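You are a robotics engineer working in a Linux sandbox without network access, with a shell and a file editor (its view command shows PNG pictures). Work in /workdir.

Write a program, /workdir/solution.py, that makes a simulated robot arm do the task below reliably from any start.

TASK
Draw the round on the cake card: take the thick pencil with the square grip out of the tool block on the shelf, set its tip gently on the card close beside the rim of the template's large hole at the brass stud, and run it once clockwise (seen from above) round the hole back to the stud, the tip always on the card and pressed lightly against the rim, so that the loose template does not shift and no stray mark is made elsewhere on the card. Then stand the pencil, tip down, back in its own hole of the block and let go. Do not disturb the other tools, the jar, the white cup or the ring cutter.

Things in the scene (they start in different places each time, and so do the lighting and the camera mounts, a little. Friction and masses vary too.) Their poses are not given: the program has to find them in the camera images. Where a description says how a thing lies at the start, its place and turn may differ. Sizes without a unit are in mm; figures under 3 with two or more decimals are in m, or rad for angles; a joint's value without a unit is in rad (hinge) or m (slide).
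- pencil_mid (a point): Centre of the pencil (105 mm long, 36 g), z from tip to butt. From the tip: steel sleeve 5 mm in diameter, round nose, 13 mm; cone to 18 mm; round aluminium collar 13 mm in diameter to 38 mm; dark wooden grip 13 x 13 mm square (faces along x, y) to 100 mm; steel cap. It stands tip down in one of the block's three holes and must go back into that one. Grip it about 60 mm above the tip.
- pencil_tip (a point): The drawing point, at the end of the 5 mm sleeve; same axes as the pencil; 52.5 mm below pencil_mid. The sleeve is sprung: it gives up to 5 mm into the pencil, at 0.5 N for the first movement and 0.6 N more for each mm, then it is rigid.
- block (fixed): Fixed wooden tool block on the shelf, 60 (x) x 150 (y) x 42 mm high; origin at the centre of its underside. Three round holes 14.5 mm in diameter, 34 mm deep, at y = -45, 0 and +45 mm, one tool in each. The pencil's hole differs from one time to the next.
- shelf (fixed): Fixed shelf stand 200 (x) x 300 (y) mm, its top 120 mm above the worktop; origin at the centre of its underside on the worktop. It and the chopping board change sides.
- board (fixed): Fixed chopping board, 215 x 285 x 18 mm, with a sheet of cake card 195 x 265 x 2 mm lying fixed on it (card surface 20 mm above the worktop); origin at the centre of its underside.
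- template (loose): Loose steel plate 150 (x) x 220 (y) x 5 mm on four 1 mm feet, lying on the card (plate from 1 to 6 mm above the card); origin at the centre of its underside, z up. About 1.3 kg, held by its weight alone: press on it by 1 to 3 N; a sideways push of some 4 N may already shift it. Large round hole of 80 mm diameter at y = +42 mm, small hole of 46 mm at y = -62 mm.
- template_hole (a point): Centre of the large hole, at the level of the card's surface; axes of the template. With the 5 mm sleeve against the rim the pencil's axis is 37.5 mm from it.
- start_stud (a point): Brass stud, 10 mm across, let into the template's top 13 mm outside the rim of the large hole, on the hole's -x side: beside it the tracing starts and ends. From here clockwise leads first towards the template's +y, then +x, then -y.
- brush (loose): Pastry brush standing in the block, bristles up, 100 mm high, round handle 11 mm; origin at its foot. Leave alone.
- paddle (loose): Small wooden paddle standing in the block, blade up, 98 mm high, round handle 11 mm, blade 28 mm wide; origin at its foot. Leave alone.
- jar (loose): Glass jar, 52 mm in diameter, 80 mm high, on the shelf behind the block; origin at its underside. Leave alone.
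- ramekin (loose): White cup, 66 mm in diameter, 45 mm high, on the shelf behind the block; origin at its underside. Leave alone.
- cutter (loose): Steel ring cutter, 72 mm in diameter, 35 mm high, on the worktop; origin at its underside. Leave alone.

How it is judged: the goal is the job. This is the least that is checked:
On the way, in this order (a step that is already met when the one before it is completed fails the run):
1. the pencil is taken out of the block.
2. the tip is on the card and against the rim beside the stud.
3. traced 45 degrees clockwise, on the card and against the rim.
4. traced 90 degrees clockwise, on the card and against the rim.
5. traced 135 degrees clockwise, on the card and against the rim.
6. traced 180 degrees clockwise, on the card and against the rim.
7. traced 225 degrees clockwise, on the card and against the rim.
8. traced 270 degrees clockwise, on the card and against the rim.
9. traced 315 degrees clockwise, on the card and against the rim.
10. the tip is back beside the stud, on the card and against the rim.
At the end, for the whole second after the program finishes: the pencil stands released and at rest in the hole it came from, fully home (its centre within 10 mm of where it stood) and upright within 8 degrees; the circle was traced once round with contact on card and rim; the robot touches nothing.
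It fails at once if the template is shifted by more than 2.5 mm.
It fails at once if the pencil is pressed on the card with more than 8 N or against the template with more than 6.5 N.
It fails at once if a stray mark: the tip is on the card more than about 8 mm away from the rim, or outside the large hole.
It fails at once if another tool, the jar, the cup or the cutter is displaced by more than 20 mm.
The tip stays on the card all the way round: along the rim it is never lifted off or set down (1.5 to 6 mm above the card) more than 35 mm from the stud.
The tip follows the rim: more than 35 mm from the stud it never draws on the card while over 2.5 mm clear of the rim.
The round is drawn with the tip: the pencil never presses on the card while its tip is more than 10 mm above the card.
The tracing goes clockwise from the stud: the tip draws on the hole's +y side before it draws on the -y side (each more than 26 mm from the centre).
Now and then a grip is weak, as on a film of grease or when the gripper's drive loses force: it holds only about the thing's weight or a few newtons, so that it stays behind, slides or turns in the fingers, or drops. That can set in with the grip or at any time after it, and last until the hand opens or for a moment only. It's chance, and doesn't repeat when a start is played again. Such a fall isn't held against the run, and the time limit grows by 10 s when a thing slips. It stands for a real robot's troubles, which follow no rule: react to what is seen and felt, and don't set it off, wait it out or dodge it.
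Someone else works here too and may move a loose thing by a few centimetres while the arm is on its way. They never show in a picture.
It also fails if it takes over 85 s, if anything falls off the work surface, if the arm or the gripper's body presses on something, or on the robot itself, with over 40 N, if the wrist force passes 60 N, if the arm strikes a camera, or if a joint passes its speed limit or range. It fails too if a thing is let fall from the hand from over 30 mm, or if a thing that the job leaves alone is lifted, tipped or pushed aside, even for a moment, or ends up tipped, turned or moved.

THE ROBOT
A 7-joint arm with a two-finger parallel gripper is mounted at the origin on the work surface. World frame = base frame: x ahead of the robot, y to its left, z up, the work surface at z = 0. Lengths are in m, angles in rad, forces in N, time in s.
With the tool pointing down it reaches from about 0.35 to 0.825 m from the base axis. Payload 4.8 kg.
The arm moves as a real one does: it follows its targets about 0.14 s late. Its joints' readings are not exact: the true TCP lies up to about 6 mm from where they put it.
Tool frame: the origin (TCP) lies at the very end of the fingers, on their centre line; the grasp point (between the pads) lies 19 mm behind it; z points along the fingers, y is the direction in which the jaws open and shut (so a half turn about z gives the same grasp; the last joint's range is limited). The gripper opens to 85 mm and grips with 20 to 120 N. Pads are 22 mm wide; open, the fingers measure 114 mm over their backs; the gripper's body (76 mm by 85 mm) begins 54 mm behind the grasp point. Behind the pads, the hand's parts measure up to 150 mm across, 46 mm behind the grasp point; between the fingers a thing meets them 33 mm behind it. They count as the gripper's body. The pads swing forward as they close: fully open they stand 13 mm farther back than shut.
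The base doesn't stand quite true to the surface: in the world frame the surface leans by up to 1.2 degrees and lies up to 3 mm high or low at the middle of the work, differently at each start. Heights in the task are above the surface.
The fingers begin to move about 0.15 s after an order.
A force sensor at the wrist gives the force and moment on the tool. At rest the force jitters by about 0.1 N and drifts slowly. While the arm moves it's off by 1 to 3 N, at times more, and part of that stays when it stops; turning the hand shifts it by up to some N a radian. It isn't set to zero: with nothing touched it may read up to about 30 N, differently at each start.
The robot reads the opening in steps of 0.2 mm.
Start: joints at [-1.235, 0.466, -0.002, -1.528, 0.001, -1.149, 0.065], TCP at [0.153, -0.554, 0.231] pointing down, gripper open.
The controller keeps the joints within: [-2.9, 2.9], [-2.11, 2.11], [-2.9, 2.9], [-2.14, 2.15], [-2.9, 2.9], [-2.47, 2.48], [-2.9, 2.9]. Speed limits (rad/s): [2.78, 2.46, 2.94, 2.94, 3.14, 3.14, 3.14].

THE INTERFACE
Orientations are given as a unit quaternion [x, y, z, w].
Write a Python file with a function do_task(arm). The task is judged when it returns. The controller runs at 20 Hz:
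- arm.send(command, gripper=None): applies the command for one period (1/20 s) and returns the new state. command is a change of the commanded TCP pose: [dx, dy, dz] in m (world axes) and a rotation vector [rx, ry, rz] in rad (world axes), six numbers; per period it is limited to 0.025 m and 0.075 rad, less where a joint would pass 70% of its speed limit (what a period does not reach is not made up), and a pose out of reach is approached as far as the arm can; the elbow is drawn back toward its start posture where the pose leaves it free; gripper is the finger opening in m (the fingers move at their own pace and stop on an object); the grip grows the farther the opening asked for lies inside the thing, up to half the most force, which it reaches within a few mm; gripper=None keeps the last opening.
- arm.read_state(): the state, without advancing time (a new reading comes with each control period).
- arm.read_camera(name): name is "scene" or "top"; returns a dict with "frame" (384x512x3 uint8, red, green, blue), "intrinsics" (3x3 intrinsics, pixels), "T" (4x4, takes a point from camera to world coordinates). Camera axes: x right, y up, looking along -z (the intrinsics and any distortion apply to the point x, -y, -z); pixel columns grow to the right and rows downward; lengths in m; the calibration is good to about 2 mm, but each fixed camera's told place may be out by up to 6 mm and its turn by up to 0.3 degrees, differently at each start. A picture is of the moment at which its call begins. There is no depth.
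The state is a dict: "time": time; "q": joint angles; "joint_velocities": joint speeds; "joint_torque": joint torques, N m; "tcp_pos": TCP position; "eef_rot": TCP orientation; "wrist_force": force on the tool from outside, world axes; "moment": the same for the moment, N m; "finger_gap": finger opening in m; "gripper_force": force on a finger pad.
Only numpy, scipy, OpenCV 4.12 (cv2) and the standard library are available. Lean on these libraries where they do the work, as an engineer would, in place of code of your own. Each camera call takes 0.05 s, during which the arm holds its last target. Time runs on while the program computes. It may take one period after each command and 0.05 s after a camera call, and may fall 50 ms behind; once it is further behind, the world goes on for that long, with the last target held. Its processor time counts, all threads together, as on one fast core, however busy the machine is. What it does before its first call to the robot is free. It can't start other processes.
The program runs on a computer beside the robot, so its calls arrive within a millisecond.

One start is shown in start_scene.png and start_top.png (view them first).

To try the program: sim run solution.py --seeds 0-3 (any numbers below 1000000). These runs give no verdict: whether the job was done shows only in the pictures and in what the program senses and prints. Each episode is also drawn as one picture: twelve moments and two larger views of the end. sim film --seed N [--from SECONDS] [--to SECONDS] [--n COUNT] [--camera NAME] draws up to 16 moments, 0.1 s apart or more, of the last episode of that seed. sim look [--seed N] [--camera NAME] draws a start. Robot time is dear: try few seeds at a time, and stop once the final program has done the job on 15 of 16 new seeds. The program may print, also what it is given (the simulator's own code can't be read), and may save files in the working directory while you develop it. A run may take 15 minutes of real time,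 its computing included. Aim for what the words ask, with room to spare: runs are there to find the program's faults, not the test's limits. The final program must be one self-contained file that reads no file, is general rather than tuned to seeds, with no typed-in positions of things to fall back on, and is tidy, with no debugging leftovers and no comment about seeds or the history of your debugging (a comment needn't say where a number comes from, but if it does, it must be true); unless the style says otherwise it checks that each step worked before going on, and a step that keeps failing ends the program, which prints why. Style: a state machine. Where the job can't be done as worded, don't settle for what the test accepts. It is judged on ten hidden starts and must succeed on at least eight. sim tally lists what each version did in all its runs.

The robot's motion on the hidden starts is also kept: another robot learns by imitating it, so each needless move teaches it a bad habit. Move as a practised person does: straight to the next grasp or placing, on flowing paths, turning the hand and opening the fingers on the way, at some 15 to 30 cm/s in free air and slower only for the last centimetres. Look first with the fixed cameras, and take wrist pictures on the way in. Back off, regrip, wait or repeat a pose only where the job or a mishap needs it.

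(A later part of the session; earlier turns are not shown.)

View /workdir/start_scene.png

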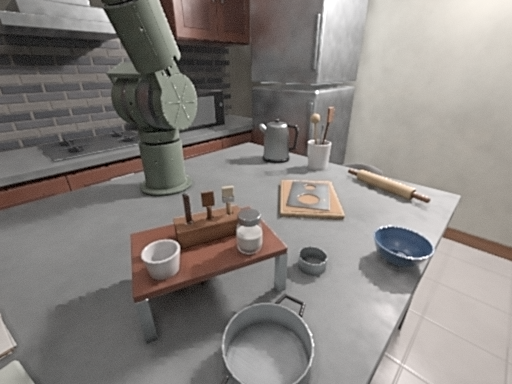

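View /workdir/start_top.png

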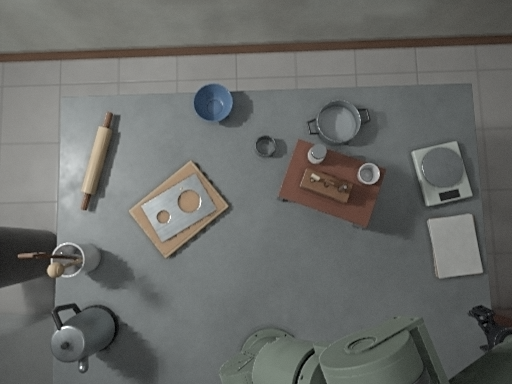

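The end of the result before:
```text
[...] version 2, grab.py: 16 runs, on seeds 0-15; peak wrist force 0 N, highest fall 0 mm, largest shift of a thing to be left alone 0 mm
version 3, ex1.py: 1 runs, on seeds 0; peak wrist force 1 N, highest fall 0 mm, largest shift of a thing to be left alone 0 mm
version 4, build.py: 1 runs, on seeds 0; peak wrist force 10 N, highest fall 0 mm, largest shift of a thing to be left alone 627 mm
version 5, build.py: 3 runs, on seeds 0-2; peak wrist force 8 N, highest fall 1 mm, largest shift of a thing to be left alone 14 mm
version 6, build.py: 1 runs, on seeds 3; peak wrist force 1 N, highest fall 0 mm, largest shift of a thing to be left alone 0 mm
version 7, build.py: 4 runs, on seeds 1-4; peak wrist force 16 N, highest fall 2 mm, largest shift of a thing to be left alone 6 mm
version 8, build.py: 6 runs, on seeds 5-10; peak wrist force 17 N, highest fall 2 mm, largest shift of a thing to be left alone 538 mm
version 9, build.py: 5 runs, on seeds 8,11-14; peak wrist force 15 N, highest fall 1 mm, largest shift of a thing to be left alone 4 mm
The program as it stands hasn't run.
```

```bash
cd /workdir && cat last.log; ls; ls pics data; sim --help; sim tally --help
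```

```text
seed 11: ran (32.57 s, 0.07 s of it while the program computed)
  peaks (forces smoothed over 0.04 s; joint_speed as a share of its limit): {'wrist_N': 6.14, 'joint_speed': 0.34}
  printed:
    card err 1.0
    rim err 1.4
    centre err along -1.5 [ 1.21202212  0.95737478 -0.04053435]
    seated -2.4 [-0.11749976 -1.07675737  1.92483523] [ 0.10083317 -0.45255689 -2.36802206]
    the round is drawn and the pencil is back in its hole
    LOG 39594616
seed 12: ran (34.18 s, 0.07 s of it while the program computed)
  peaks (forces smoothed over 0.04 s; joint_speed as a share of its limit): {'wrist_N': 13.29, 'joint_speed': 0.25}
  printed:
    card err 2.0
    rim err 1.0
    centre err along 0.8 [ 0.79615733 -0.81418831 -0.0995723 ]
    seated -3.2 [0.54115245 0.77767717 1.59446821] [ 0.04597713  0.03224957 -3.16802206]
    the round is drawn and the pencil is back in its hole
    LOG 40151260
seed 13: ran (32.99 s, 0.09 s of it while the program computed)
  peaks (forces smoothed over 0.04 s; joint_speed as a share of its limit): {'wrist_N': 14.65, 'joint_speed': 0.34}
  printed:
    card err 2.6
    rim err 0.5
    centre err along -1.3 [ 0.0981646   1.38282047 -0.00443738]
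    seated -2.0 [-0.23619531  0.04112392  1.47944374] [ 0.05167607 -0.00633191 -1.96802206]
    the round is drawn and the pencil is back in its hole
    LOG 44949590
seed 14: ran (31.87 s, 0.07 s of it while the program computed)
  peaks (forces smoothed over 0.04 s; joint_speed as a share of its limit): {'wrist_N': 13.9, 'joint_speed': 0.29}
  printed:
    card err -0.2
    rim err 1.3
    centre err along 0.4 [ 0.83436222 -0.00193662 -0.05441381]
    seated -2.4 [0.19535263 0.71932247 1.49233154] [ 0.          0.         -2.36802206]
    the round is drawn and the pencil is back in its hole
    LOG 41827324
seed 11 drawn, picture: /workdir/pics/film_39_11.png
seed 12 drawn, picture: /workdir/pics/film_39_12.png
seed 13 drawn, picture: /workdir/pics/film_39_13.png
seed 14 drawn, picture: /workdir/pics/film_39_14.png
4 run
an3.py
an4.py
an5.py
an6.py
an7.py
an8.py
batch.py
build.py
cal.py
data
dev.py
ex1.py
ex2.py
ex3.py
grab.log
grab.py
hue.py
id1.py
id2.py
id3.py
id4.py
kin.py
last.log
lib.py
mont.py
p_est.py
p_hand.py
p_head.py
p_main.py
p_mot.py
p_vision.py
pics
plot.py
qp.py
qp2.py
qp3.py
replay.py
run.sh
show.py
show2.py
show3.py
show4.py
start_scene.png
start_top.png
t1.py
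t2.py
t3.py
t4.py
t5.py
t6.py
t7.py
tr.py
vis.py
zoom.py
data:
ex1.pkl
run0.pkl
run1.pkl
run10.pkl
run11.pkl
run12.pkl
run13.pkl
run14.pkl
run2.pkl
run3.pkl
run4.pkl
run5.pkl
run6.pkl
run7.pkl
run8.pkl
run9.pkl
seed0.pkl
seed1.pkl
seed10.pkl
seed11.pkl
seed12.pkl
seed13.pkl
seed14.pkl
seed15.pkl
seed2.pkl
seed3.pkl
seed4.pkl
seed5.pkl
seed6.pkl
seed7.pkl
seed8.pkl
seed9.pkl

pics:
e.png
e0.png
e1.png
film_19_0.png
film_20_0.png
film_23_0.png
film_23_1.png
film_23_2.png
film_24_3.png
film_28_1.png
film_28_2.png
film_28_3.png
film_28_4.png
film_34_10.png
film_34_5.png
film_34_6.png
film_34_7.png
film_34_8.png
film_34_9.png
film_35_8.png
film_39_11.png
film_39_12.png
film_39_13.png
film_39_14.png
h.png
look_1.png
m_scene.png
m_top.png
p.png
p0.png
part_0_8.png
z_scene.png
z_top.png
usage: sim [-h] {run,look,film,tally} ...

positional arguments:
  {run,look,film,tally}

options:
  -h, --help            show this help message and exit
usage: sim tally [-h] [program]

positional arguments:
  program

options:
  -h, --help  show this help message and exit
```

```bash
cd /workdir && cat > ba.py <<'E'
import pickle,sys,numpy as np,cv2
src=''.join(open(f).read() for f in ['p_head.py','p_vision.py','p_hand.py','p_est.py'])
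DBG=lambda **k:None
exec(src)
rows=[]
for n in sys.argv[1:]:
    L=pickle.load(open(f'data/run{n}.pkl','rb'))
    top=View(L['pics'][0][1],'top'); sc=View(L['pics'][1][1],'scene')
    last=View([p for p in L['pics'] if p[0]=='scene'][-1][1],'scene')
    s=Sight(top,sc)
    a=find_template(sc,s.template); b=find_template(last,s.template)
    print(n,'template shift',None if a is None or b is None else ((b-a)*[1e3,1e3,57]).round(2))
    c=sc.project(at_height(s.block,0.18)).astype(int)
    ims=[]
    for v in (sc,last):
        f=np.pad(v.frame.astype(np.uint8),((60,60),(60,60),(0,0)))
        ims.append(cv2.resize(f[c[1]+15:c[1]+105,c[0]+5:c[0]+115],None,fx=4,fy=4,interpolation=cv2.INTER_CUBIC))
    ims.append(np.clip(cv2.absdiff(ims[0],ims[1]).astype(int)*3,0,255).astype(np.uint8))
    rows.append(np.hstack(ims))
cv2.imwrite('pics/ba.png',np.vstack(rows)[...,::-1])
E
python3 ba.py 8 11 12 13 14
```

View /workdir/pics/ba.png

```text
8 template shift [-0.01  0.11 -0.27]
11 template shift [-0.18  0.11 -0.2 ]
12 template shift [-0.21 -0.07  0.02]
13 template shift [ 0.05 -0.05  0.07]
14 template shift [ 0.05  0.2  -0.21]
```

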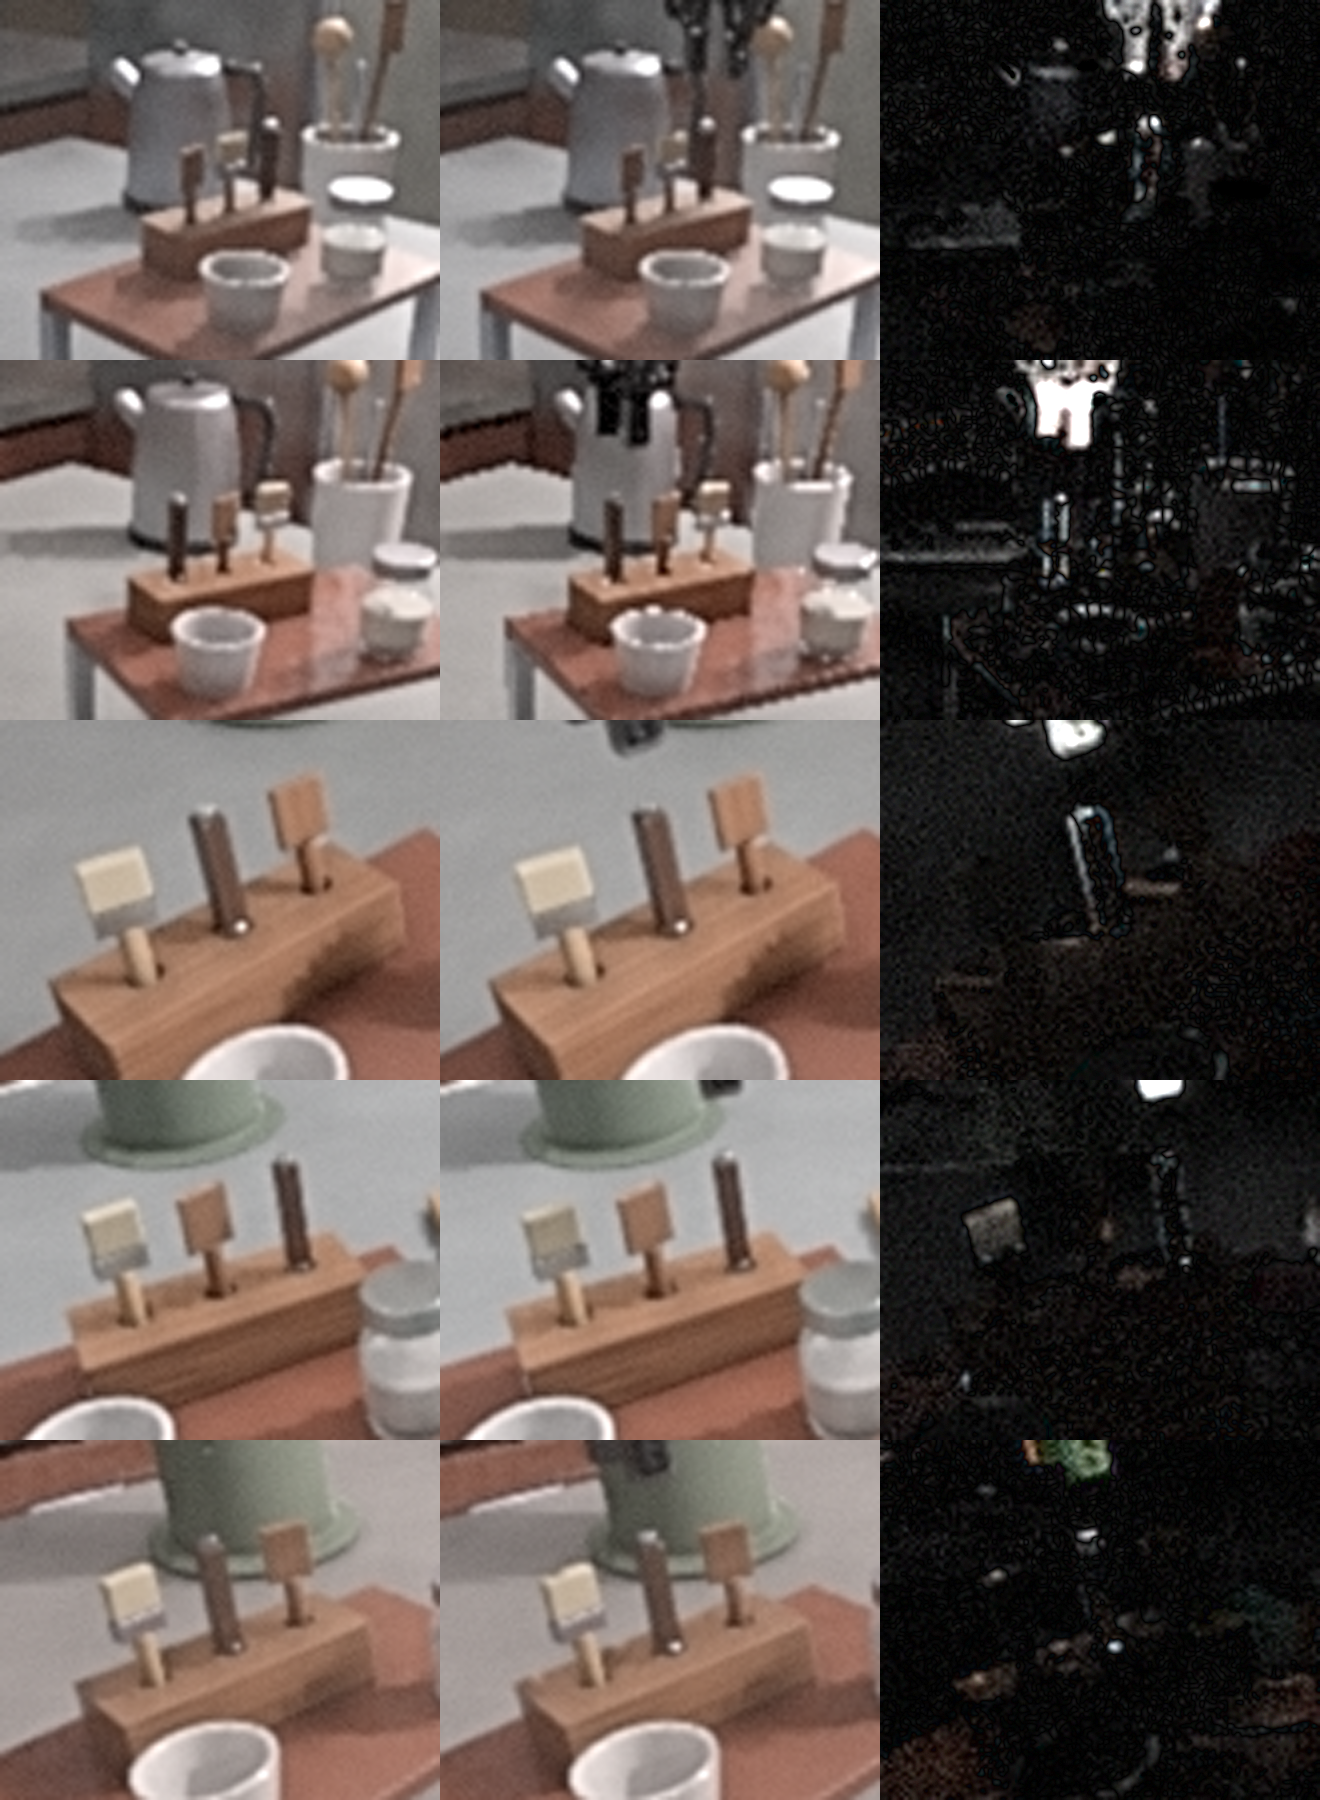

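```bash
cd /workdir && cat > mk.py <<'E'
import re
s=''.join(open(f).read() for f in ['p_head.py','p_vision.py','p_hand.py','p_est.py','p_mot.py','p_main.py'])
s=re.sub(r'(?m)^ *(DBG\(|TRACE\(|_tag\[0\]|print\("(card err|rim err|centre err|seated)).*\n','',s)
def sub(a,b,n=1):
    global s
    assert s.count(a)>=1,a
    assert n==0 or s.count(a)==n,(a,s.count(a))
    s=s.replace(a,b)
sub('''"""Draw the round on the cake card with the thick pencil, then put the pencil back."""''',
'''"""Draw the round on the cake card with the thick pencil, then put the pencil back.

The fixed cameras find the things and, on the way, the hand itself; the wrist sensor finds the card,
the rim and the floor of the pencil's hole. The class Job, at the end, is the state machine.
"""''')
sub('TEMPLATE_SIZE, CARD, PLATE_MID, PLATE_TOP = (0.15, 0.22), 0.02, 0.023, 0.026','TEMPLATE_SIZE, CARD, PLATE_MID = (0.15, 0.22), 0.02, 0.023')
sub('UP = np.array([0.0, 0.0, 1.0])\n','UP = np.array([0.0, 0.0, 1.0])\n\n')
a=s.index('HP = {'); b=s.index('def silhouette')
s=s[:a]+'''def hand_shape(gap):
    """Convex parts of the gripper in the tool frame at the given opening."""
    inner, outer = np.array([0.0132, -0.1052]), np.array([0.0306, -0.1112])
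    swing = gap / 2 - 0.0057
    knuckle = inner + [swing, np.sqrt(0.0575 ** 2 - swing ** 2)]
    angle = 0.659 - np.arcsin(swing / 0.0575)
    crank = outer + 0.0318 * np.array([np.cos(angle), np.sin(angle)])
    heel = knuckle + [0.018, -0.0065]
    y, root, end = gap / 2, knuckle[1] + 0.007, knuckle[1] + 0.0445
    finger = [link(0.012, 0.006, inner, knuckle),
              link(0.009, 0.003, outer, crank),
              link(0.0115, 0.0055, crank, heel),
              link(0.006, 0.001, heel, knuckle, knuckle + [0.002, 0.01]),
              slab(0.009, (y, root), (y + 0.011, root), (y + 0.0045, end), (y, end))]
    body = [cylinder(0.0365, -0.1735, -0.1305),
            np.vstack([slab(0.02, (-0.03, -0.1305), (0.03, -0.1305)),
                       slab(0.008, (-0.035, -0.1255), (0.035, -0.1255))]),
            slab(0.008, (-0.036, -0.1435), (0.036, -0.1435), (0.036, -0.0995), (-0.036, -0.0995),
                 (0.02, -0.0805), (-0.02, -0.0805))]
    return body + finger + [part * [1, -1, 1] for part in finger]


'''+s[b:]
sub('\nNZ = dict(mouth=0.3, shelf=0.6, hole=0.25, top=0.3, scene=0.8, pen=0.6, pq=0.4)\n','')
for k,v in {'NZ["mouth"]':'0.3','NZ["shelf"]':'0.6','NZ["hole"]':'0.25','NZ[view.name]':'HAND_NOISE[view.name]','NZ["pq"]':'0.4','NZ["pen"]':'PENCIL_NOISE'}.items(): sub(k,v,0)
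sub('''[0, -0.0638, 0], [0, 0, 0.3656]])
''','''[0, -0.0638, 0], [0, 0, 0.3656]])
HAND_NOISE, PENCIL_NOISE = {"top": 0.3, "scene": 0.8}, 0.6   # pixels
''')
sub('def settle_trim(self, axes=np.eye(3))','def settle_trim(self)'); sub('0.1 * axes @ limited','0.1 * limited')
sub('in the fingers", sight.slip())','in the fingers")')
sub('CLEARANCE = 0.0018 ','CLEARANCE = 0.001  ')
sub('np.radians(28)','np.radians(33)')
sub('CLEARANCE + 0.005:','CLEARANCE + 0.0055:')
open('solution.py','w').write(s)
E
python3 mk.py && python3 -m pyflakes solution.py; awk 'length>110{print FILENAME":"NR": "length": "$0}' solution.py; wc -l solution.py
```

```text
solution.py:338: 112:     for axis, offset, turn in zip(JOINT_AXES, LINKS, Rotation.from_rotvec(JOINT_AXES * q[:, None]).as_matrix()):
solution.py:385: 112:         matrix[:, self.index["worktop"]] = [[0, -z, 0], [0, 0, -z], [1, x - WORK_CENTRE[0], y - WORK_CENTRE[1]]]
solution.py:481: 115:         now, then = (np.log(sample(v.green, v.project(strip)) + 25).mean(0) for v in (view, self.empty[view.name]))
solution.py:511: 126:             self.survey.saw(view, self.survey.on_hand(state, HAND_MIDDLE), view.project(place) + shift, HAND_NOISE[view.name])
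solution.py:517: 112:         for height, noise in ((0.0, [0.001, 0.001, 0.0005]), (BLOCK_TOP - SOCKET_FLOOR, [0.0008, 0.0008, 1.0])):
solution.py:527: 121:         shift, score = match_shaft_end(view, self.empty[view.name], place, frame, reach, self.hand_parts(view, state)[1])
solution.py:805: 114:             pace = np.clip(2 - np.linalg.norm(miss) / 0.005, 0, 1) if route.free_from <= clock and left < 1 else 1
solution.py:923: 120:         rot = Rotation.from_rotvec(turned([START_LEAN[0], pitch, 0], bearing)) * pointing_down(bearing + self.half_turn)
solution.py:1015: 118:             self.glide_tip(speed * (1 - k / 6) * heading(angle - np.pi / 2) - 0.008 * heading(angle) + 0.004 * k * UP)
solution.py:1059: 118:         self.travel(route, goal, check=self.check_held, watch=lambda left: 1.0 < left < route.duration - 0.6 and look)
1128 solution.py
```

```bash
cd /workdir && cat > ed.py <<'E'
s=open('solution.py').read()
def sub(a,b):
    global s
    assert s.count(a)==1,(a,s.count(a))
    s=s.replace(a,b)
sub('''    for axis, offset, turn in zip(JOINT_AXES, LINKS, Rotation.from_rotvec(JOINT_AXES * q[:, None]).as_matrix()):
''','''    turns = Rotation.from_rotvec(JOINT_AXES * q[:, None]).as_matrix()
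    for axis, offset, turn in zip(JOINT_AXES, LINKS, turns):
''')
sub('''        x, y, z = place
        matrix = np.zeros((3, len(self.errors)))''','''        x, y, z = np.subtract(place, at_height(WORK_CENTRE, 0))
        matrix = np.zeros((3, len(self.errors)))''')
sub('[1, x - WORK_CENTRE[0], y - WORK_CENTRE[1]]]','[1, x, y]]')
sub('''        now, then = (np.log(sample(v.green, v.project(strip)) + 25).mean(0) for v in (view, self.empty[view.name]))
''','''        now, then = (np.log(sample(v.green, v.project(strip)) + 25).mean(0)
                     for v in (view, self.empty[view.name]))
''')
sub('''            self.survey.saw(view, self.survey.on_hand(state, HAND_MIDDLE), view.project(place) + shift, HAND_NOISE[view.name])
''','''            self.survey.saw(view, self.survey.on_hand(state, HAND_MIDDLE), view.project(place) + shift,
                            HAND_NOISE[view.name])
''')
sub('''        for height, noise in ((0.0, [0.001, 0.001, 0.0005]), (BLOCK_TOP - SOCKET_FLOOR, [0.0008, 0.0008, 1.0])):''',
'''        for height, noise in ((0.0, [0.001, 0.001, 0.0005]), (SOCKET_DEPTH, [0.0008, 0.0008, 1.0])):''')
sub('''BLOCK_SIZE, BLOCK_TOP, SOCKET_FLOOR, SOCKET_YS = (0.06, 0.15), 0.162, 0.128, (-0.045, 0.0, 0.045)
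''','''BLOCK_SIZE, BLOCK_TOP, SOCKET_DEPTH, SOCKET_YS = (0.06, 0.15), 0.162, 0.034, (-0.045, 0.0, 0.045)
SOCKET_FLOOR = BLOCK_TOP - SOCKET_DEPTH
''')
sub('''        depth = BLOCK_TOP - SOCKET_FLOOR
''','')
sub('(depth + 0.008)','(SOCKET_DEPTH + 0.008)')
sub('floor + BLOCK_TOP - SOCKET_FLOOR','floor + SOCKET_DEPTH')
sub('''        shift, score = match_shaft_end(view, self.empty[view.name], place, frame, reach, self.hand_parts(view, state)[1])
''','''        hand = self.hand_parts(view, state)[1]
        shift, score = match_shaft_end(view, self.empty[view.name], place, frame, reach, hand)
''')
sub('''            pace = np.clip(2 - np.linalg.norm(miss) / 0.005, 0, 1) if route.free_from <= clock and left < 1 else 1
''','''            arriving = route.free_from <= clock and left < 1
            pace = np.clip(2 - np.linalg.norm(miss) / 0.005, 0, 1) if arriving else 1
''')
sub('''        rot = Rotation.from_rotvec(turned([START_LEAN[0], pitch, 0], bearing)) * pointing_down(bearing + self.half_turn)
''','''        lean = Rotation.from_rotvec(turned([START_LEAN[0], pitch, 0], bearing))
        rot = lean * pointing_down(bearing + self.half_turn)
''')
sub('''        self.drawn = True
        for k in range(1, 7):
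            self.glide_tip(speed * (1 - k / 6) * heading(angle - np.pi / 2) - 0.008 * heading(angle) + 0.004 * k * UP)
''','''        self.drawn = True
        (rim_low, card_low), (rim_high, card_high) = np.min(felt, 0), np.max(felt, 0)
        print(f"traced with {rim_low:.1f} to {rim_high:.1f} N on the rim, "
              f"{card_low:.1f} to {card_high:.1f} N on the card")
        onward, inward = speed * heading(angle - np.pi / 2), -0.008 * heading(angle)
        for share in np.arange(1, 7) / 6:
            self.glide_tip((1 - share) * onward + inward + 0.024 * share * UP)
''')
sub('''        first, level = circle.copy(), self.press_level
''','''        first, level, felt = circle.copy(), self.press_level, []
''')
sub('''            push = -force @ out
            row =''','''            push = -force @ out
            felt.append((push, force[2]))
            row =''')
sub('''        self.travel(route, goal, check=self.check_held, watch=lambda left: 1.0 < left < route.duration - 0.6 and look)
''','''        self.travel(route, goal, check=self.check_held,
                    watch=lambda left: 1.0 < left < route.duration - 0.6 and look)
''')
sub('''    def see_template(self, view):''','''    def template_shift(self, view):
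        """How far the template lies from where this camera saw it before, or None if unseen."""
        pose, before = find_template(view, self.template), self.template_seen.get(view.name)
        return None if pose is None or before is None else np.linalg.norm(pose[:2] - before[:2])

    def see_template(self, view):''')
sub('''        if not self.sight.pencil_stands(robot.look("scene")[0]):
            raise Failure("the pencil is not seen standing in its hole")
''','''        view = robot.look("scene")[0]
        if not self.sight.pencil_stands(view):
            raise Failure("the pencil is not seen standing in its hole")
        shift = self.sight.template_shift(view)
        print("the template is not in sight" if shift is None
              else f"the template is seen {shift * 1e3:.1f} mm from where it lay")
''')
sub('''    def withdraw(self):
''','''    def withdraw(self):
        """Lift the open hand off the pencil and look at the result."""
''')
sub('''    def release(self):
''','''    def release(self):
        """Open the fingers; grip anew if the round is still to be drawn."""
''')
sub('''    def break_off(self):
''','''    def break_off(self):
        """Stop after a slip; the pencil goes back to its hole, which sets it straight again."""
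''')
sub('''    def look(self):
        self.sight''','''    def look(self):
        """Find the pencil and the template with the fixed cameras."""
        self.sight''')
open('solution.py','w').write(s)
E
python3 ed.py; awk 'length>110{print NR": "length": "$0}' solution.py
cat > dev2.py <<'E'

import pickle as _pk
_L=dict(steps=[],pics=[],dbg=[]); _tag=['']; _now=[0]; _since=[0]; _visits=collections.Counter()
_step=Robot.step
def _s(r,*a,**k):
    _step(r,*a,**k)
    _L['steps'].append(dict(r.state,cmd=r.pos.copy(),due=r.due_pos(),zero=r.zero.copy(),tag=_tag[0],trim=r.trim.copy(),dirn=r.direction.copy(),w=r.wrenches[-1]-r.zero))
Robot.step=_s
def _wrap(n):
    f=getattr(Job,n)
    def g(self):
        _tag[0]=n; _since[0]=_now[0]; _visits[n]+=1; _job[0]=self
        print('%.2f %s'%(_now[0],n), (self.robot.pos*1e3).round(1)); return f(self)
    g.__name__=n; setattr(Job,n,g)
_job=[None]
for n in 'look reach grasp carry touch_down find_rim trace break_off carry_back insert back_off release withdraw look_for_pencil'.split(): _wrap(n)
class _Arm:
    def __init__(s,a): s.a=a; s.weak=None
    def read_state(s): return s.a.read_state()
    def send(s,c,g=None): st=fault(s,c,g); _now[0]=st['time']; return st
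    def read_camera(s,n):
        st=s.a.read_state(); d=s.a.read_camera(n); _L['pics'].append((n,d,st,_tag[0])); return d
_do=do_task
def do_task(arm):
    try: _do(_Arm(arm))
    finally:
        n='%08d'%int(abs(_L['pics'][0][1]['T'][0,3]*1e8)); _pk.dump(_L,open('data/r%s.pkl'%n,'wb')); print('LOG',n)
E
cat > f1.py <<'E'
# faults: pencil left behind on 1st lift; template estimate off by 25 mm late in 2nd carry; insertion aim off
def fault(s,c,g):
    j=_job[0]
    if _tag[0]=='carry' and _visits['carry']==1:
        t=_now[0]-_since[0]
        st=dict(s.a.send(c,0.016 if t<1.3 else 0.0))
        if t<2.0: st['gripper_force']=60.0
        return st
    if _tag[0]=='carry' and _visits['carry']==2 and _now[0]-_since[0]>0.3 and not s.weak:
        s.weak=1; d=np.array([0.02,-0.02,0])
        j.sight.template=j.sight.template+d
        j.sight.template_seen={k:v+d for k,v in j.sight.template_seen.items()}
    return s.a.send(c,g)
E
cat > run2.sh <<'E'
#!/bin/bash
cat solution.py $1 dev2.py > build.py
sim run build.py --seeds $2 > last.log 2>&1; cat last.log
python3 - <<'P'
import re,os
t=open('last.log').read()
for blk in re.split(r'(?m)^(?=seed \d+:)',t):
    m=re.match(r'seed (\d+):.*?LOG (\d+)',blk,re.S)
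    if m: os.rename(f'data/r{m[2]}.pkl',f'data/run{m[1]}.pkl')
P
E
chmod +x run2.sh; ./run2.sh f1.py 15
```

```text
seed 15: ran (38.21 s, 0.06 s of it while the program computed)
  peaks (forces smoothed over 0.04 s; joint_speed as a share of its limit): {'wrist_N': 8.82, 'joint_speed': 0.31}
  printed:
    0.00 look [ 153.2 -553.7  230.6]
    0.00 reach [ 153.2 -553.7  230.6]
    4.96 grasp [487.4 255.1 186.6]
    6.46 carry [487.4 255.1 186.6]
    carry: the pencil has left the fingers
    8.06 look_for_pencil [494.3 141.3 308.9]
    8.31 release [496.7  99.4 308.8]
    8.71 reach [496.7  99.4 308.8]
    10.91 grasp [487.4 254.9 186.2]
    12.41 carry [487.4 254.9 186.2]
    the template has been moved
    16.01 touch_down [506.5 -77.5  86.7]
    17.96 find_rim [507.9 -78.2  71.6]
    19.06 trace [507.1 -78.6  71.6]
    traced with 0.0 to 3.6 N on the rim, 1.1 to 2.3 N on the card
    30.76 carry_back [524.5 -79.6  73.3]
    33.56 insert [487.1 254.7 228.3]
    35.46 release [487.3 254.7 184.3]
    35.76 withdraw [487.3 254.7 184.3]
    the template is seen 0.1 mm from where it lay
    the round is drawn and the pencil is back in its hole
    LOG 40209226
seed 15 drawn, picture: /workdir/pics/film_40_15.png
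1 run
```

```bash
cd /workdir && cat > f2.py <<'E'
def fault(s,c,g):
    if _tag[0]=='trace' and _visits['trace']==1 and _now[0]-_since[0]>0.2:
        if s.weak is None: s.weak=s.a.read_state()['finger_gap']+0.0006
        st=dict(s.a.send(c,s.weak)); st['gripper_force']=60.0
        return st
    if _tag[0] in('break_off',): g=0.0
    return s.a.send(c,g)
E
./run2.sh f2.py 12
```

```text
seed 12: ran (33.87 s, 0.07 s of it while the program computed)
  peaks (forces smoothed over 0.04 s; joint_speed as a share of its limit): {'wrist_N': 13.34, 'joint_speed': 0.25}
  printed:
    0.00 look [ 153.2 -553.7  230.6]
    0.00 reach [ 153.2 -553.7  230.6]
    3.47 grasp [ 560.5 -302.8  190.5]
    6.77 carry [ 558.5 -303.   190.5]
    11.27 touch_down [482.8 325.4  89.2]
    13.07 find_rim [486.5 323.1  75. ]
    14.47 trace [486.1 322.2  74.7]
    traced with 0.7 to 3.1 N on the rim, 0.9 to 2.5 N on the card
    25.37 carry_back [507.  326.4  76.8]
    29.02 insert [ 558.  -303.5  234.2]
    31.12 release [ 558.  -303.5  188.6]
    31.42 withdraw [ 558.  -303.5  188.6]
    the template is seen 0.5 mm from where it lay
    the round is drawn and the pencil is back in its hole
    LOG 40151260
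seed 12 drawn, picture: /workdir/pics/film_41_12.png
1 run
```

```bash
cd /workdir && python3 - <<'E'
import pickle,numpy as np
L=pickle.load(open('data/run12.pkl','rb'))
for s in L['steps']:
    if s['tag']=='grasp' or 14.3<s['time']<15.3: print(round(s['time'],2),s['tag'],round(s['finger_gap']*1e3,1),round(float(s['gripper_force']),1),s['w'][:3].round(1),(s['cmd']*1e3).round(1))
E
```

```text
3.52 grasp 36.1 0.0 [ 6.3 24.1 -6.3] [ 560.5 -302.8  190.5]
3.62 grasp 36.1 0.0 [ 6.9 23.9 -6.2] [ 560.5 -302.8  190.5]
3.67 grasp 30.1 0.0 [ 7.  23.9 -6. ] [ 560.5 -302.8  190.5]
3.72 grasp 23.0 0.0 [ 6.9 23.9 -6. ] [ 560.5 -302.8  190.5]
3.77 grasp 22.1 0.0 [ 6.9 23.7 -5.8] [ 560.5 -302.8  190.5]
3.82 grasp 22.1 0.0 [ 6.8 23.9 -6. ] [ 560.5 -302.8  190.5]
3.87 grasp 22.1 0.0 [ 6.9 23.9 -6.1] [ 560.5 -302.8  190.5]
3.92 grasp 21.5 0.0 [-0.1  0.3 -0.3] [ 560.5 -302.8  190.5]
3.97 grasp 21.1 0.0 [ 0.2  0.  -0. ] [ 560.5 -302.8  190.5]
4.02 grasp 20.5 0.0 [0.2 0.3 0.3] [ 560.5 -302.8  190.5]
4.07 grasp 20.1 0.0 [-0.   0.3  0.1] [ 560.5 -302.8  190.5]
4.12 grasp 19.5 0.0 [ 0.  -0.   0.2] [ 560.5 -302.8  190.5]
4.17 grasp 19.1 0.0 [-0.1 -0.   0. ] [ 560.5 -302.8  190.5]
4.22 grasp 18.5 0.0 [-0.1  0.1  0.1] [ 560.5 -302.8  190.5]
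4.27 grasp 17.9 0.0 [-0.1  0.1  0.1] [ 560.5 -302.8  190.5]
4.32 grasp 17.5 0.0 [ 0.1  0.2 -0.1] [ 560.5 -302.8  190.5]
4.37 grasp 16.9 0.0 [0.1 0.1 0. ] [ 560.5 -302.8  190.5]
4.42 grasp 16.5 0.0 [0.1 0.1 0. ] [ 560.5 -302.8  190.5]
4.47 grasp 16.0 0.0 [ 0.1 -0.   0.2] [ 560.5 -302.8  190.5]
4.52 grasp 15.6 0.0 [ 0.   0.  -0.1] [ 560.5 -302.8  190.5]
4.57 grasp 15.0 0.0 [-0.2 -0.   0.1] [ 560.5 -302.8  190.5]
4.62 grasp 14.6 0.0 [-0.2 -0.1  0.1] [ 560.5 -302.8  190.5]
4.67 grasp 14.0 0.8 [-0.6 -0.1  0.3] [ 560.5 -302.8  190.5]
4.72 grasp 13.6 4.1 [-2.3 -0.3  0.7] [ 560.4 -302.8  190.5]
4.77 grasp 13.2 8.7 [-3.5  0.1  1.2] [ 560.2 -302.8  190.5]
4.82 grasp 12.8 19.6 [-8.8  0.7  1.8] [ 560.  -302.9  190.5]
4.87 grasp 12.6 30.6 [-12.6   2.8   1.6] [ 559.8 -302.9  190.5]
4.92 grasp 12.6 30.8 [-13.    3.5   1.5] [ 559.6 -302.9  190.5]
4.97 grasp 12.6 30.7 [-12.9   3.6   1. ] [ 559.5 -302.9  190.5]
5.02 grasp 12.6 30.7 [-12.7   3.8   0.1] [ 559.3 -302.9  190.5]
5.07 grasp 12.6 30.7 [-12.7   3.8  -0.5] [ 559.1 -302.9  190.5]
5.12 grasp 12.6 30.6 [-12.5   3.7  -0.9] [ 558.9 -303.   190.5]
5.17 grasp 12.6 30.6 [-12.3   4.1  -1.3] [ 558.7 -303.   190.5]
5.22 grasp 12.6 30.5 [-12.1   4.1  -1.3] [ 558.5 -303.   190.5]
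5.27 grasp 12.6 30.4 [-11.8   4.4  -1.5] [ 558.3 -303.   190.5]
5.32 grasp 12.6 30.4 [-11.8   4.6  -1.7] [ 558.1 -303.   190.5]
5.37 grasp 12.6 29.9 [-10.8   4.9   2.5] [ 557.9 -303.   190.5]
5.42 grasp 12.6 29.4 [-9.5  4.5  2.9] [ 557.7 -303.1  190.5]
5.47 grasp 12.6 29.2 [-8.6  4.3  2.9] [ 557.5 -303.1  190.5]
5.52 grasp 12.6 29.0 [-7.7  4.1  2.7] [ 557.3 -303.1  190.5]
5.57 grasp 12.6 28.9 [-7.1  4.3  2.7] [ 557.1 -303.1  190.5]
5.62 grasp 12.6 28.8 [-6.4  4.1  2.4] [ 556.9 -303.1  190.5]
5.67 grasp 12.6 28.7 [-5.5  4.   2.1] [ 556.7 -303.1  190.5]
5.72 grasp 12.6 28.6 [-4.8  3.9  2.1] [ 556.5 -303.2  190.5]
5.77 grasp 12.6 28.6 [-4.   3.9  2.1] [ 556.3 -303.2  190.5]
5.82 grasp 12.6 28.5 [-3.2  3.8  0.9] [ 556.1 -303.2  190.5]
5.87 grasp 12.6 28.4 [-2.4  3.1  0.2] [ 555.9 -303.2  190.5]
5.92 grasp 12.6 28.3 [-0.7  2.8  0.8] [ 555.7 -303.2  190.5]
5.97 grasp 12.6 28.3 [0.9 1.4 0.8] [ 555.6 -303.2  190.5]
6.02 grasp 12.6 28.2 [1.9 1.7 0.4] [ 555.7 -303.2  190.5]
6.07 grasp 12.6 28.2 [2.3 2.1 0.8] [ 555.9 -303.2  190.5]
6.12 grasp 12.2 58.3 [2.8 1.3 0.7] [ 556.1 -303.2  190.5]
6.17 grasp 12.2 58.3 [2.9 1.6 0.5] [ 556.3 -303.2  190.5]
6.22 grasp 12.2 58.3 [6.9 1.  1. ] [ 556.5 -303.2  190.5]
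6.27 grasp 12.2 58.3 [ 7.7 -0.3  0.9] [ 556.7 -303.1  190.5]
6.32 grasp 12.2 58.3 [ 7.4 -1.   0.4] [ 556.9 -303.1  190.5]
6.37 grasp 12.2 58.3 [ 7.6 -1.2  0.2] [ 557.1 -303.1  190.5]
6.42 grasp 12.2 58.3 [ 8.  -1.4 -0.3] [ 557.3 -303.1  190.5]
6.47 grasp 12.2 58.3 [ 6.6 -0.4 -0.8] [ 557.5 -303.1  190.5]
6.52 grasp 12.2 58.3 [ 4.8 -0.3 -0.5] [ 557.7 -303.1  190.5]
6.57 grasp 12.2 58.4 [ 3.6 -0.2 -0.6] [ 557.9 -303.   190.5]
6.62 grasp 12.2 58.3 [ 3.8  0.1 -0.9] [ 558.1 -303.   190.5]
6.67 grasp 12.2 58.3 [ 2.3 -0.1 -0.5] [ 558.3 -303.   190.5]
6.72 grasp 12.2 58.4 [0.8 0.  0.2] [ 558.5 -303.   190.5]
6.77 grasp 12.2 58.4 [ 0.3 -0.1  0.2] [ 558.5 -303.   190.5]
14.32 find_rim 12.2 58.7 [0.8 0.2 2. ] [486.2 322.3  74.7]
14.37 find_rim 12.2 58.7 [1.3 0.  1.9] [486.2 322.3  74.7]
14.42 find_rim 12.2 58.7 [1.6 0.3 1.9] [486.2 322.2  74.7]
14.47 find_rim 12.2 58.7 [1.8 0.4 2.1] [486.1 322.2  74.7]
14.52 trace 12.2 58.7 [2.  0.5 2.1] [486.3 322.3  74.7]
14.57 trace 12.2 58.7 [2.4 0.5 1.8] [486.4 322.4  74.7]
14.62 trace 12.2 58.7 [2.2 0.5 2.1] [486.5 322.5  74.8]
14.67 trace 12.2 58.7 [2.1 0.5 1.6] [486.6 322.7  74.8]
14.72 trace 12.2 60.0 [2.1 0.3 1.8] [486.6 323.   74.8]
14.77 trace 12.2 60.0 [ 2.1 -0.5  1.7] [486.7 323.3  74.8]
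14.82 trace 12.2 60.0 [ 2.4 -0.9  2. ] [486.8 323.7  74.8]
14.87 trace 12.8 60.0 [ 0.6 -0.4  2.1] [486.9 324.1  74.8]
14.92 trace 12.8 60.0 [ 1.2 -1.   1.8] [486.9 324.6  74.8]
14.97 trace 12.8 60.0 [ 1.6 -1.4  1.4] [487.  325.1  74.8]
15.02 trace 12.8 60.0 [ 1.8 -1.2  1.3] [487.1 325.5  74.8]
15.07 trace 12.8 60.0 [ 1.7 -1.4  1.5] [487.2 326.   74.8]
15.12 trace 12.8 60.0 [ 1.5 -1.   1.6] [487.3 326.5  74.8]
15.17 trace 12.8 60.0 [ 1.2 -1.   1.4] [487.5 327.1  74.8]
15.22 trace 12.8 60.0 [ 1.6 -1.3  1.5] [487.6 327.7  74.8]
15.27 trace 12.8 60.0 [ 1.6 -1.6  1.6] [487.8 328.3  74.8]
```

```bash
cd /workdir && python3 - <<'E'
s=open('solution.py').read()
a=s.index('        gap = PENCIL_WIDTH + 0.009'); b=s.index('        if abs(robot.state["finger_gap"] - PENCIL_WIDTH) > 0.002')
s=s[:a]+'''        gap, push = PENCIL_WIDTH + 0.009, 0.0
        robot.step(gap=gap)
        self.sight.see_template(robot.look("top")[0])
        for count in range(70):
            if count == 6:
                robot.tare()
            before, push = push, robot.force(0.0) @ jaw if count >= 6 else 0.0
            # The arm follows late, so a push that is already easing counts for less.
            coming = max(min(abs(push), abs(push) + 4 * (abs(push) - abs(before))), 0)
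            if count >= 3 and coming < 2:
                gap = max(gap - (0.0005 if robot.state["gripper_force"] < 10 else 0.004), 0)
            give = np.sign(push) * np.clip((coming - 0.5) * 1.5e-4, 0, 2e-4)
            robot.step(robot.pos + jaw * give, gap=gap)
            if gap == 0 and robot.state["gripper_force"] > 1.5 * FIRM_GRIP and abs(push) < 3:
                break
'''+s[b:]
open('solution.py','w').write(s)
E
sed -i 's/+0.0006/+0.0014/' f2.py; ./run2.sh f2.py 12
```

```text
seed 12: ran (57.07 s, 0.07 s of it while the program computed)
  peaks (forces smoothed over 0.04 s; joint_speed as a share of its limit): {'wrist_N': 13.34, 'joint_speed': 0.26}
  printed:
    0.00 look [ 153.2 -553.7  230.6]
    0.00 reach [ 153.2 -553.7  230.6]
    3.47 grasp [ 560.5 -302.8  190.5]
    5.97 carry [ 556.  -303.2  190.5]
    10.47 touch_down [483.1 325.2  88.4]
    12.07 find_rim [486.3 323.2  75.3]
    13.37 trace [486.  322.3  74.7]
    trace: the pencil gives way in the fingers; taking the pencil back for a new grip
    20.82 break_off [495.4 349.2  71. ]
    21.07 carry_back [495.6 349.5  71. ]
    24.82 insert [ 559.2 -302.9  227.7]
    27.52 release [ 557.9 -298.6  183.2]
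    27.82 reach [ 557.9 -298.6  183.2]
    28.12 grasp [ 559.6 -301.9  191.9]
    29.72 carry [ 559.1 -302.   191.9]
    34.22 touch_down [482.4 325.2  88.6]
    35.97 find_rim [485.6 323.1  74.7]
    37.82 trace [484.9 322.1  74.5]
    traced with 0.6 to 2.8 N on the rim, 1.1 to 2.4 N on the card
    48.72 carry_back [504.5 329.2  76.5]
    52.42 insert [ 558.9 -302.2  233. ]
    54.32 release [ 558.9 -302.1  189. ]
    54.62 withdraw [ 558.9 -302.1  189. ]
    the template is seen 0.3 mm from where it lay
    the round is drawn and the pencil is back in its hole
    LOG 40151260
seed 12 drawn, picture: /workdir/pics/film_42_12.png
1 run
```

```bash
cd /workdir && python3 - <<'E'
import pickle,numpy as np
L=pickle.load(open('data/run12.pkl','rb'))
for s in L['steps'][::3]:
    if 13.3<s['time']<21.5 or 24.5<s['time']<30: print(round(s['time'],2),s['tag'],round(s['finger_gap']*1e3,1),round(float(s['gripper_force']),1),s['w'][:3].round(1),(s['cmd']*1e3).round(1))
E
sim film --seed 12 --from 19 --to 30 --n 12
```

```text
13.32 find_rim 12.2 59.3 [1.4 0.7 1.6] [486.  322.3  74.7]
13.47 trace 12.2 59.3 [2.  0.7 1.8] [486.3 322.4  74.7]
13.62 trace 12.2 60.0 [2.2 0.2 2. ] [486.5 323.1  74.7]
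13.77 trace 13.6 60.0 [ 0.  -0.3  0.6] [486.7 324.2  74.7]
13.92 trace 13.6 60.0 [0.1 0.1 1.1] [486.7 324.9  74.7]
14.07 trace 13.6 60.0 [ 0.5 -0.   0.7] [486.8 325.6  74.7]
14.22 trace 13.6 60.0 [0.7 0.  0.6] [486.9 326.1  74.6]
14.37 trace 13.6 60.0 [ 0.1 -0.5  0.7] [487.  326.6  74.5]
14.52 trace 13.6 60.0 [ 0.1 -0.   0.8] [487.1 327.2  74.4]
14.67 trace 13.6 60.0 [0.2 0.  0.6] [487.2 327.7  74.3]
14.82 trace 13.6 60.0 [ 0.3 -0.3  1. ] [487.3 328.2  74.2]
14.97 trace 13.6 60.0 [ 0.  -0.6  0.6] [487.4 328.8  74. ]
15.12 trace 13.6 60.0 [-0.  -0.2  0.8] [487.5 329.3  73.9]
15.27 trace 13.6 60.0 [ 0.  -0.5  0.8] [487.6 329.8  73.8]
15.42 trace 13.6 60.0 [ 0.2 -0.1  0.6] [487.7 330.3  73.7]
15.57 trace 13.6 60.0 [ 0.1 -0.2  0.8] [487.8 330.9  73.6]
15.72 trace 13.6 60.0 [ 0.2 -0.5  1.1] [488.  331.4  73.4]
15.87 trace 13.6 60.0 [-0.1 -0.3  0.8] [488.1 331.9  73.3]
16.02 trace 13.6 60.0 [ 0.2 -0.2  0.8] [488.2 332.5  73.2]
16.17 trace 13.6 60.0 [ 0.2 -0.2  1. ] [488.4 333.   73.1]
16.32 trace 13.6 60.0 [ 0.3 -0.3  1.3] [488.5 333.5  73. ]
16.47 trace 13.6 60.0 [ 0.3 -0.3  1.2] [488.7 334.1  72.9]
16.62 trace 13.6 60.0 [ 0.3 -0.1  1.2] [488.8 334.6  72.8]
16.77 trace 13.6 60.0 [ 0.2 -0.2  1.1] [489.  335.1  72.7]
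16.92 trace 13.6 60.0 [ 0.2 -0.2  1.3] [489.2 335.7  72.7]
17.07 trace 13.6 60.0 [ 0.1 -0.5  1.1] [489.3 336.2  72.6]
17.22 trace 13.6 60.0 [ 0.1 -0.2  0.9] [489.5 336.7  72.5]
17.37 trace 13.6 60.0 [ 0.1 -0.2  0.9] [489.7 337.3  72.4]
17.52 trace 13.6 60.0 [ 0.  -0.3  1.2] [489.9 337.8  72.3]
17.67 trace 13.6 60.0 [ 0.  -0.5  1.2] [490.1 338.3  72.2]
17.82 trace 13.6 60.0 [-0.  -0.6  1.2] [490.3 338.9  72.1]
17.97 trace 13.6 60.0 [ 0.3 -0.4  1.8] [490.5 339.4  72.1]
18.12 trace 13.6 60.0 [ 0.  -0.4  0.8] [490.7 339.9  72. ]
18.27 trace 13.6 60.0 [ 0.3 -0.2  0.9] [490.9 340.5  72. ]
18.42 trace 13.6 60.0 [ 0.1 -0.2  1.1] [491.2 341.   71.9]
18.57 trace 13.6 60.0 [-0.1 -0.5  1.3] [491.4 341.5  71.8]
18.72 trace 13.6 60.0 [ 0.4 -0.2  1.4] [491.6 342.1  71.7]
18.87 trace 13.6 60.0 [ 0.2 -0.2  1.4] [491.8 342.6  71.7]
19.02 trace 13.6 60.0 [ 0.2 -0.4  1.3] [492.1 343.1  71.6]
19.17 trace 13.6 60.0 [ 0.1 -0.1  1.2] [492.3 343.6  71.5]
19.32 trace 13.6 60.0 [ 0.3 -0.1  1.5] [492.6 344.1  71.5]
19.47 trace 13.6 60.0 [ 0.3 -0.2  1.4] [492.8 344.7  71.4]
19.62 trace 13.6 60.0 [ 0.1 -0.2  1.4] [493.1 345.2  71.4]
19.77 trace 13.6 60.0 [ 0.4 -0.7  1.3] [493.4 345.7  71.3]
19.92 trace 13.6 60.0 [ 0.2 -0.2  1.3] [493.7 346.2  71.3]
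20.07 trace 13.6 60.0 [ 0.3 -0.2  1.5] [493.9 346.7  71.2]
20.22 trace 13.6 60.0 [ 0.5 -0.6  1.7] [494.2 347.2  71.2]
20.37 trace 13.6 60.0 [ 0.3 -0.4  1.4] [494.5 347.7  71.2]
20.52 trace 13.6 60.0 [0.6 0.3 1.1] [494.8 348.2  71.1]
20.67 trace 13.6 60.0 [ 0.2 -0.   1. ] [495.1 348.7  71.1]
20.82 trace 13.6 60.0 [ 0.3 -0.4  0.9] [495.4 349.2  71. ]
20.97 break_off 13.6 0.3 [ 0.4 -0.2  1.2] [495.6 349.5  71. ]
21.12 carry_back 12.0 58.4 [ 0.3 -0.1  1.2] [495.6 349.5  72.7]
21.27 carry_back 12.0 58.4 [ 0.3 -0.2  0.3] [495.6 349.5  85. ]
21.42 carry_back 12.0 58.4 [0.6 1.  0.9] [495.8 347.7 108.4]
24.52 carry_back 12.0 58.4 [ 0.2  0.4 -0.9] [ 559.2 -302.9  239.3]
24.67 carry_back 12.0 58.4 [ 0.4  0.2 -0.1] [ 559.2 -302.9  233.3]
24.82 carry_back 12.0 58.4 [-0.3  0.5 -0.1] [ 559.2 -302.9  227.7]
24.97 insert 12.0 58.4 [ 0.1  0.2 -0.8] [ 559.2 -302.9  222.5]
25.12 insert 12.0 58.4 [-0.1 -0.1 -0.1] [ 559.2 -302.9  217.2]
25.27 insert 12.0 58.5 [-0.2  0.3  2. ] [ 559.2 -302.9  212. ]
25.42 insert 12.0 59.1 [-1.5  5.   3.6] [ 559.2 -302.7  208.3]
25.57 insert 12.0 58.6 [-0.   3.8  0.9] [ 559.  -301.9  207. ]
25.72 insert 12.0 58.6 [-1.1  5.1  0.8] [ 558.9 -301.3  204.6]
25.87 insert 12.0 58.6 [-1.1  4.4  1.8] [ 558.8 -300.5  202.9]
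26.02 insert 12.0 59.1 [-2.4  5.8  5.7] [ 558.6 -299.9  200.6]
26.17 insert 12.0 59.4 [-2.3  7.3  7.1] [ 558.2 -299.1  200.1]
26.32 insert 12.0 58.6 [-1.   3.9  0.7] [ 557.9 -298.3  199.2]
26.47 insert 12.0 58.5 [-0.8  2.5  0.7] [ 557.8 -297.8  195.3]
26.62 insert 12.0 58.4 [-0.2  0.9  0.7] [ 557.7 -297.6  191.6]
26.77 insert 12.0 58.4 [ 0.5 -0.1 -0.1] [ 557.7 -297.6  189.4]
26.92 insert 12.0 58.5 [ 0.6 -2.1  0.7] [ 557.7 -297.6  188. ]
27.07 insert 12.0 58.5 [ 0.7 -2.7  0.9] [ 557.8 -297.7  186.8]
27.22 insert 12.0 58.5 [ 0.4 -3.1  1. ] [ 557.8 -298.   185.6]
27.37 insert 12.0 58.5 [ 0.4 -2.7  1.6] [ 557.9 -298.4  184.4]
27.52 insert 12.0 58.6 [-0.1 -2.   2.4] [ 557.9 -298.6  183.2]
27.67 release 12.0 58.8 [ 0.1 -1.8  3.6] [ 557.9 -298.6  183.2]
27.82 release 32.9 0.0 [-0.2 -0.1  0.3] [ 557.9 -298.6  183.2]
27.97 reach 36.1 0.0 [-0.1 -0.6  0.3] [ 558.9 -300.5  188.1]
28.12 reach 36.1 0.0 [ 0.1 -0.2 -0.1] [ 559.6 -301.9  191.9]
28.32 grasp 30.1 0.0 [ 0.2 -0.4  0.5] [ 559.6 -301.9  191.9]
28.47 grasp 22.1 0.0 [-0.2 -0.4  0.5] [ 559.6 -301.9  191.9]
28.62 grasp 21.1 0.0 [ 0.2  0.1 -0.2] [ 559.6 -301.9  191.9]
28.77 grasp 19.5 0.0 [0.2 0.1 0.1] [ 559.6 -301.9  191.9]
28.92 grasp 17.9 0.0 [ 0.1  0.1 -0. ] [ 559.6 -301.9  191.9]
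29.07 grasp 16.5 0.0 [ 0.2 -0.  -0.1] [ 559.6 -301.9  191.9]
29.22 grasp 15.0 0.0 [-0.3 -0.  -0.1] [ 559.6 -301.9  191.9]
29.37 grasp 13.6 2.2 [-1.3  0.5  0.2] [ 559.6 -301.9  191.9]
29.52 grasp 12.6 26.7 [-4.5  1.6  1.7] [ 559.1 -302.   191.9]
29.67 grasp 12.4 39.4 [-0.2 -0.8  0.7] [ 559.1 -302.   191.9]
29.82 carry 12.0 58.2 [-0.8 -0.8  1. ] [ 559.1 -302.   194.4]
29.97 carry 12.0 58.3 [ 6.5 -5.7 -1.6] [ 559.1 -302.   204.4]
picture: /workdir/pics/part_1_12.png
```

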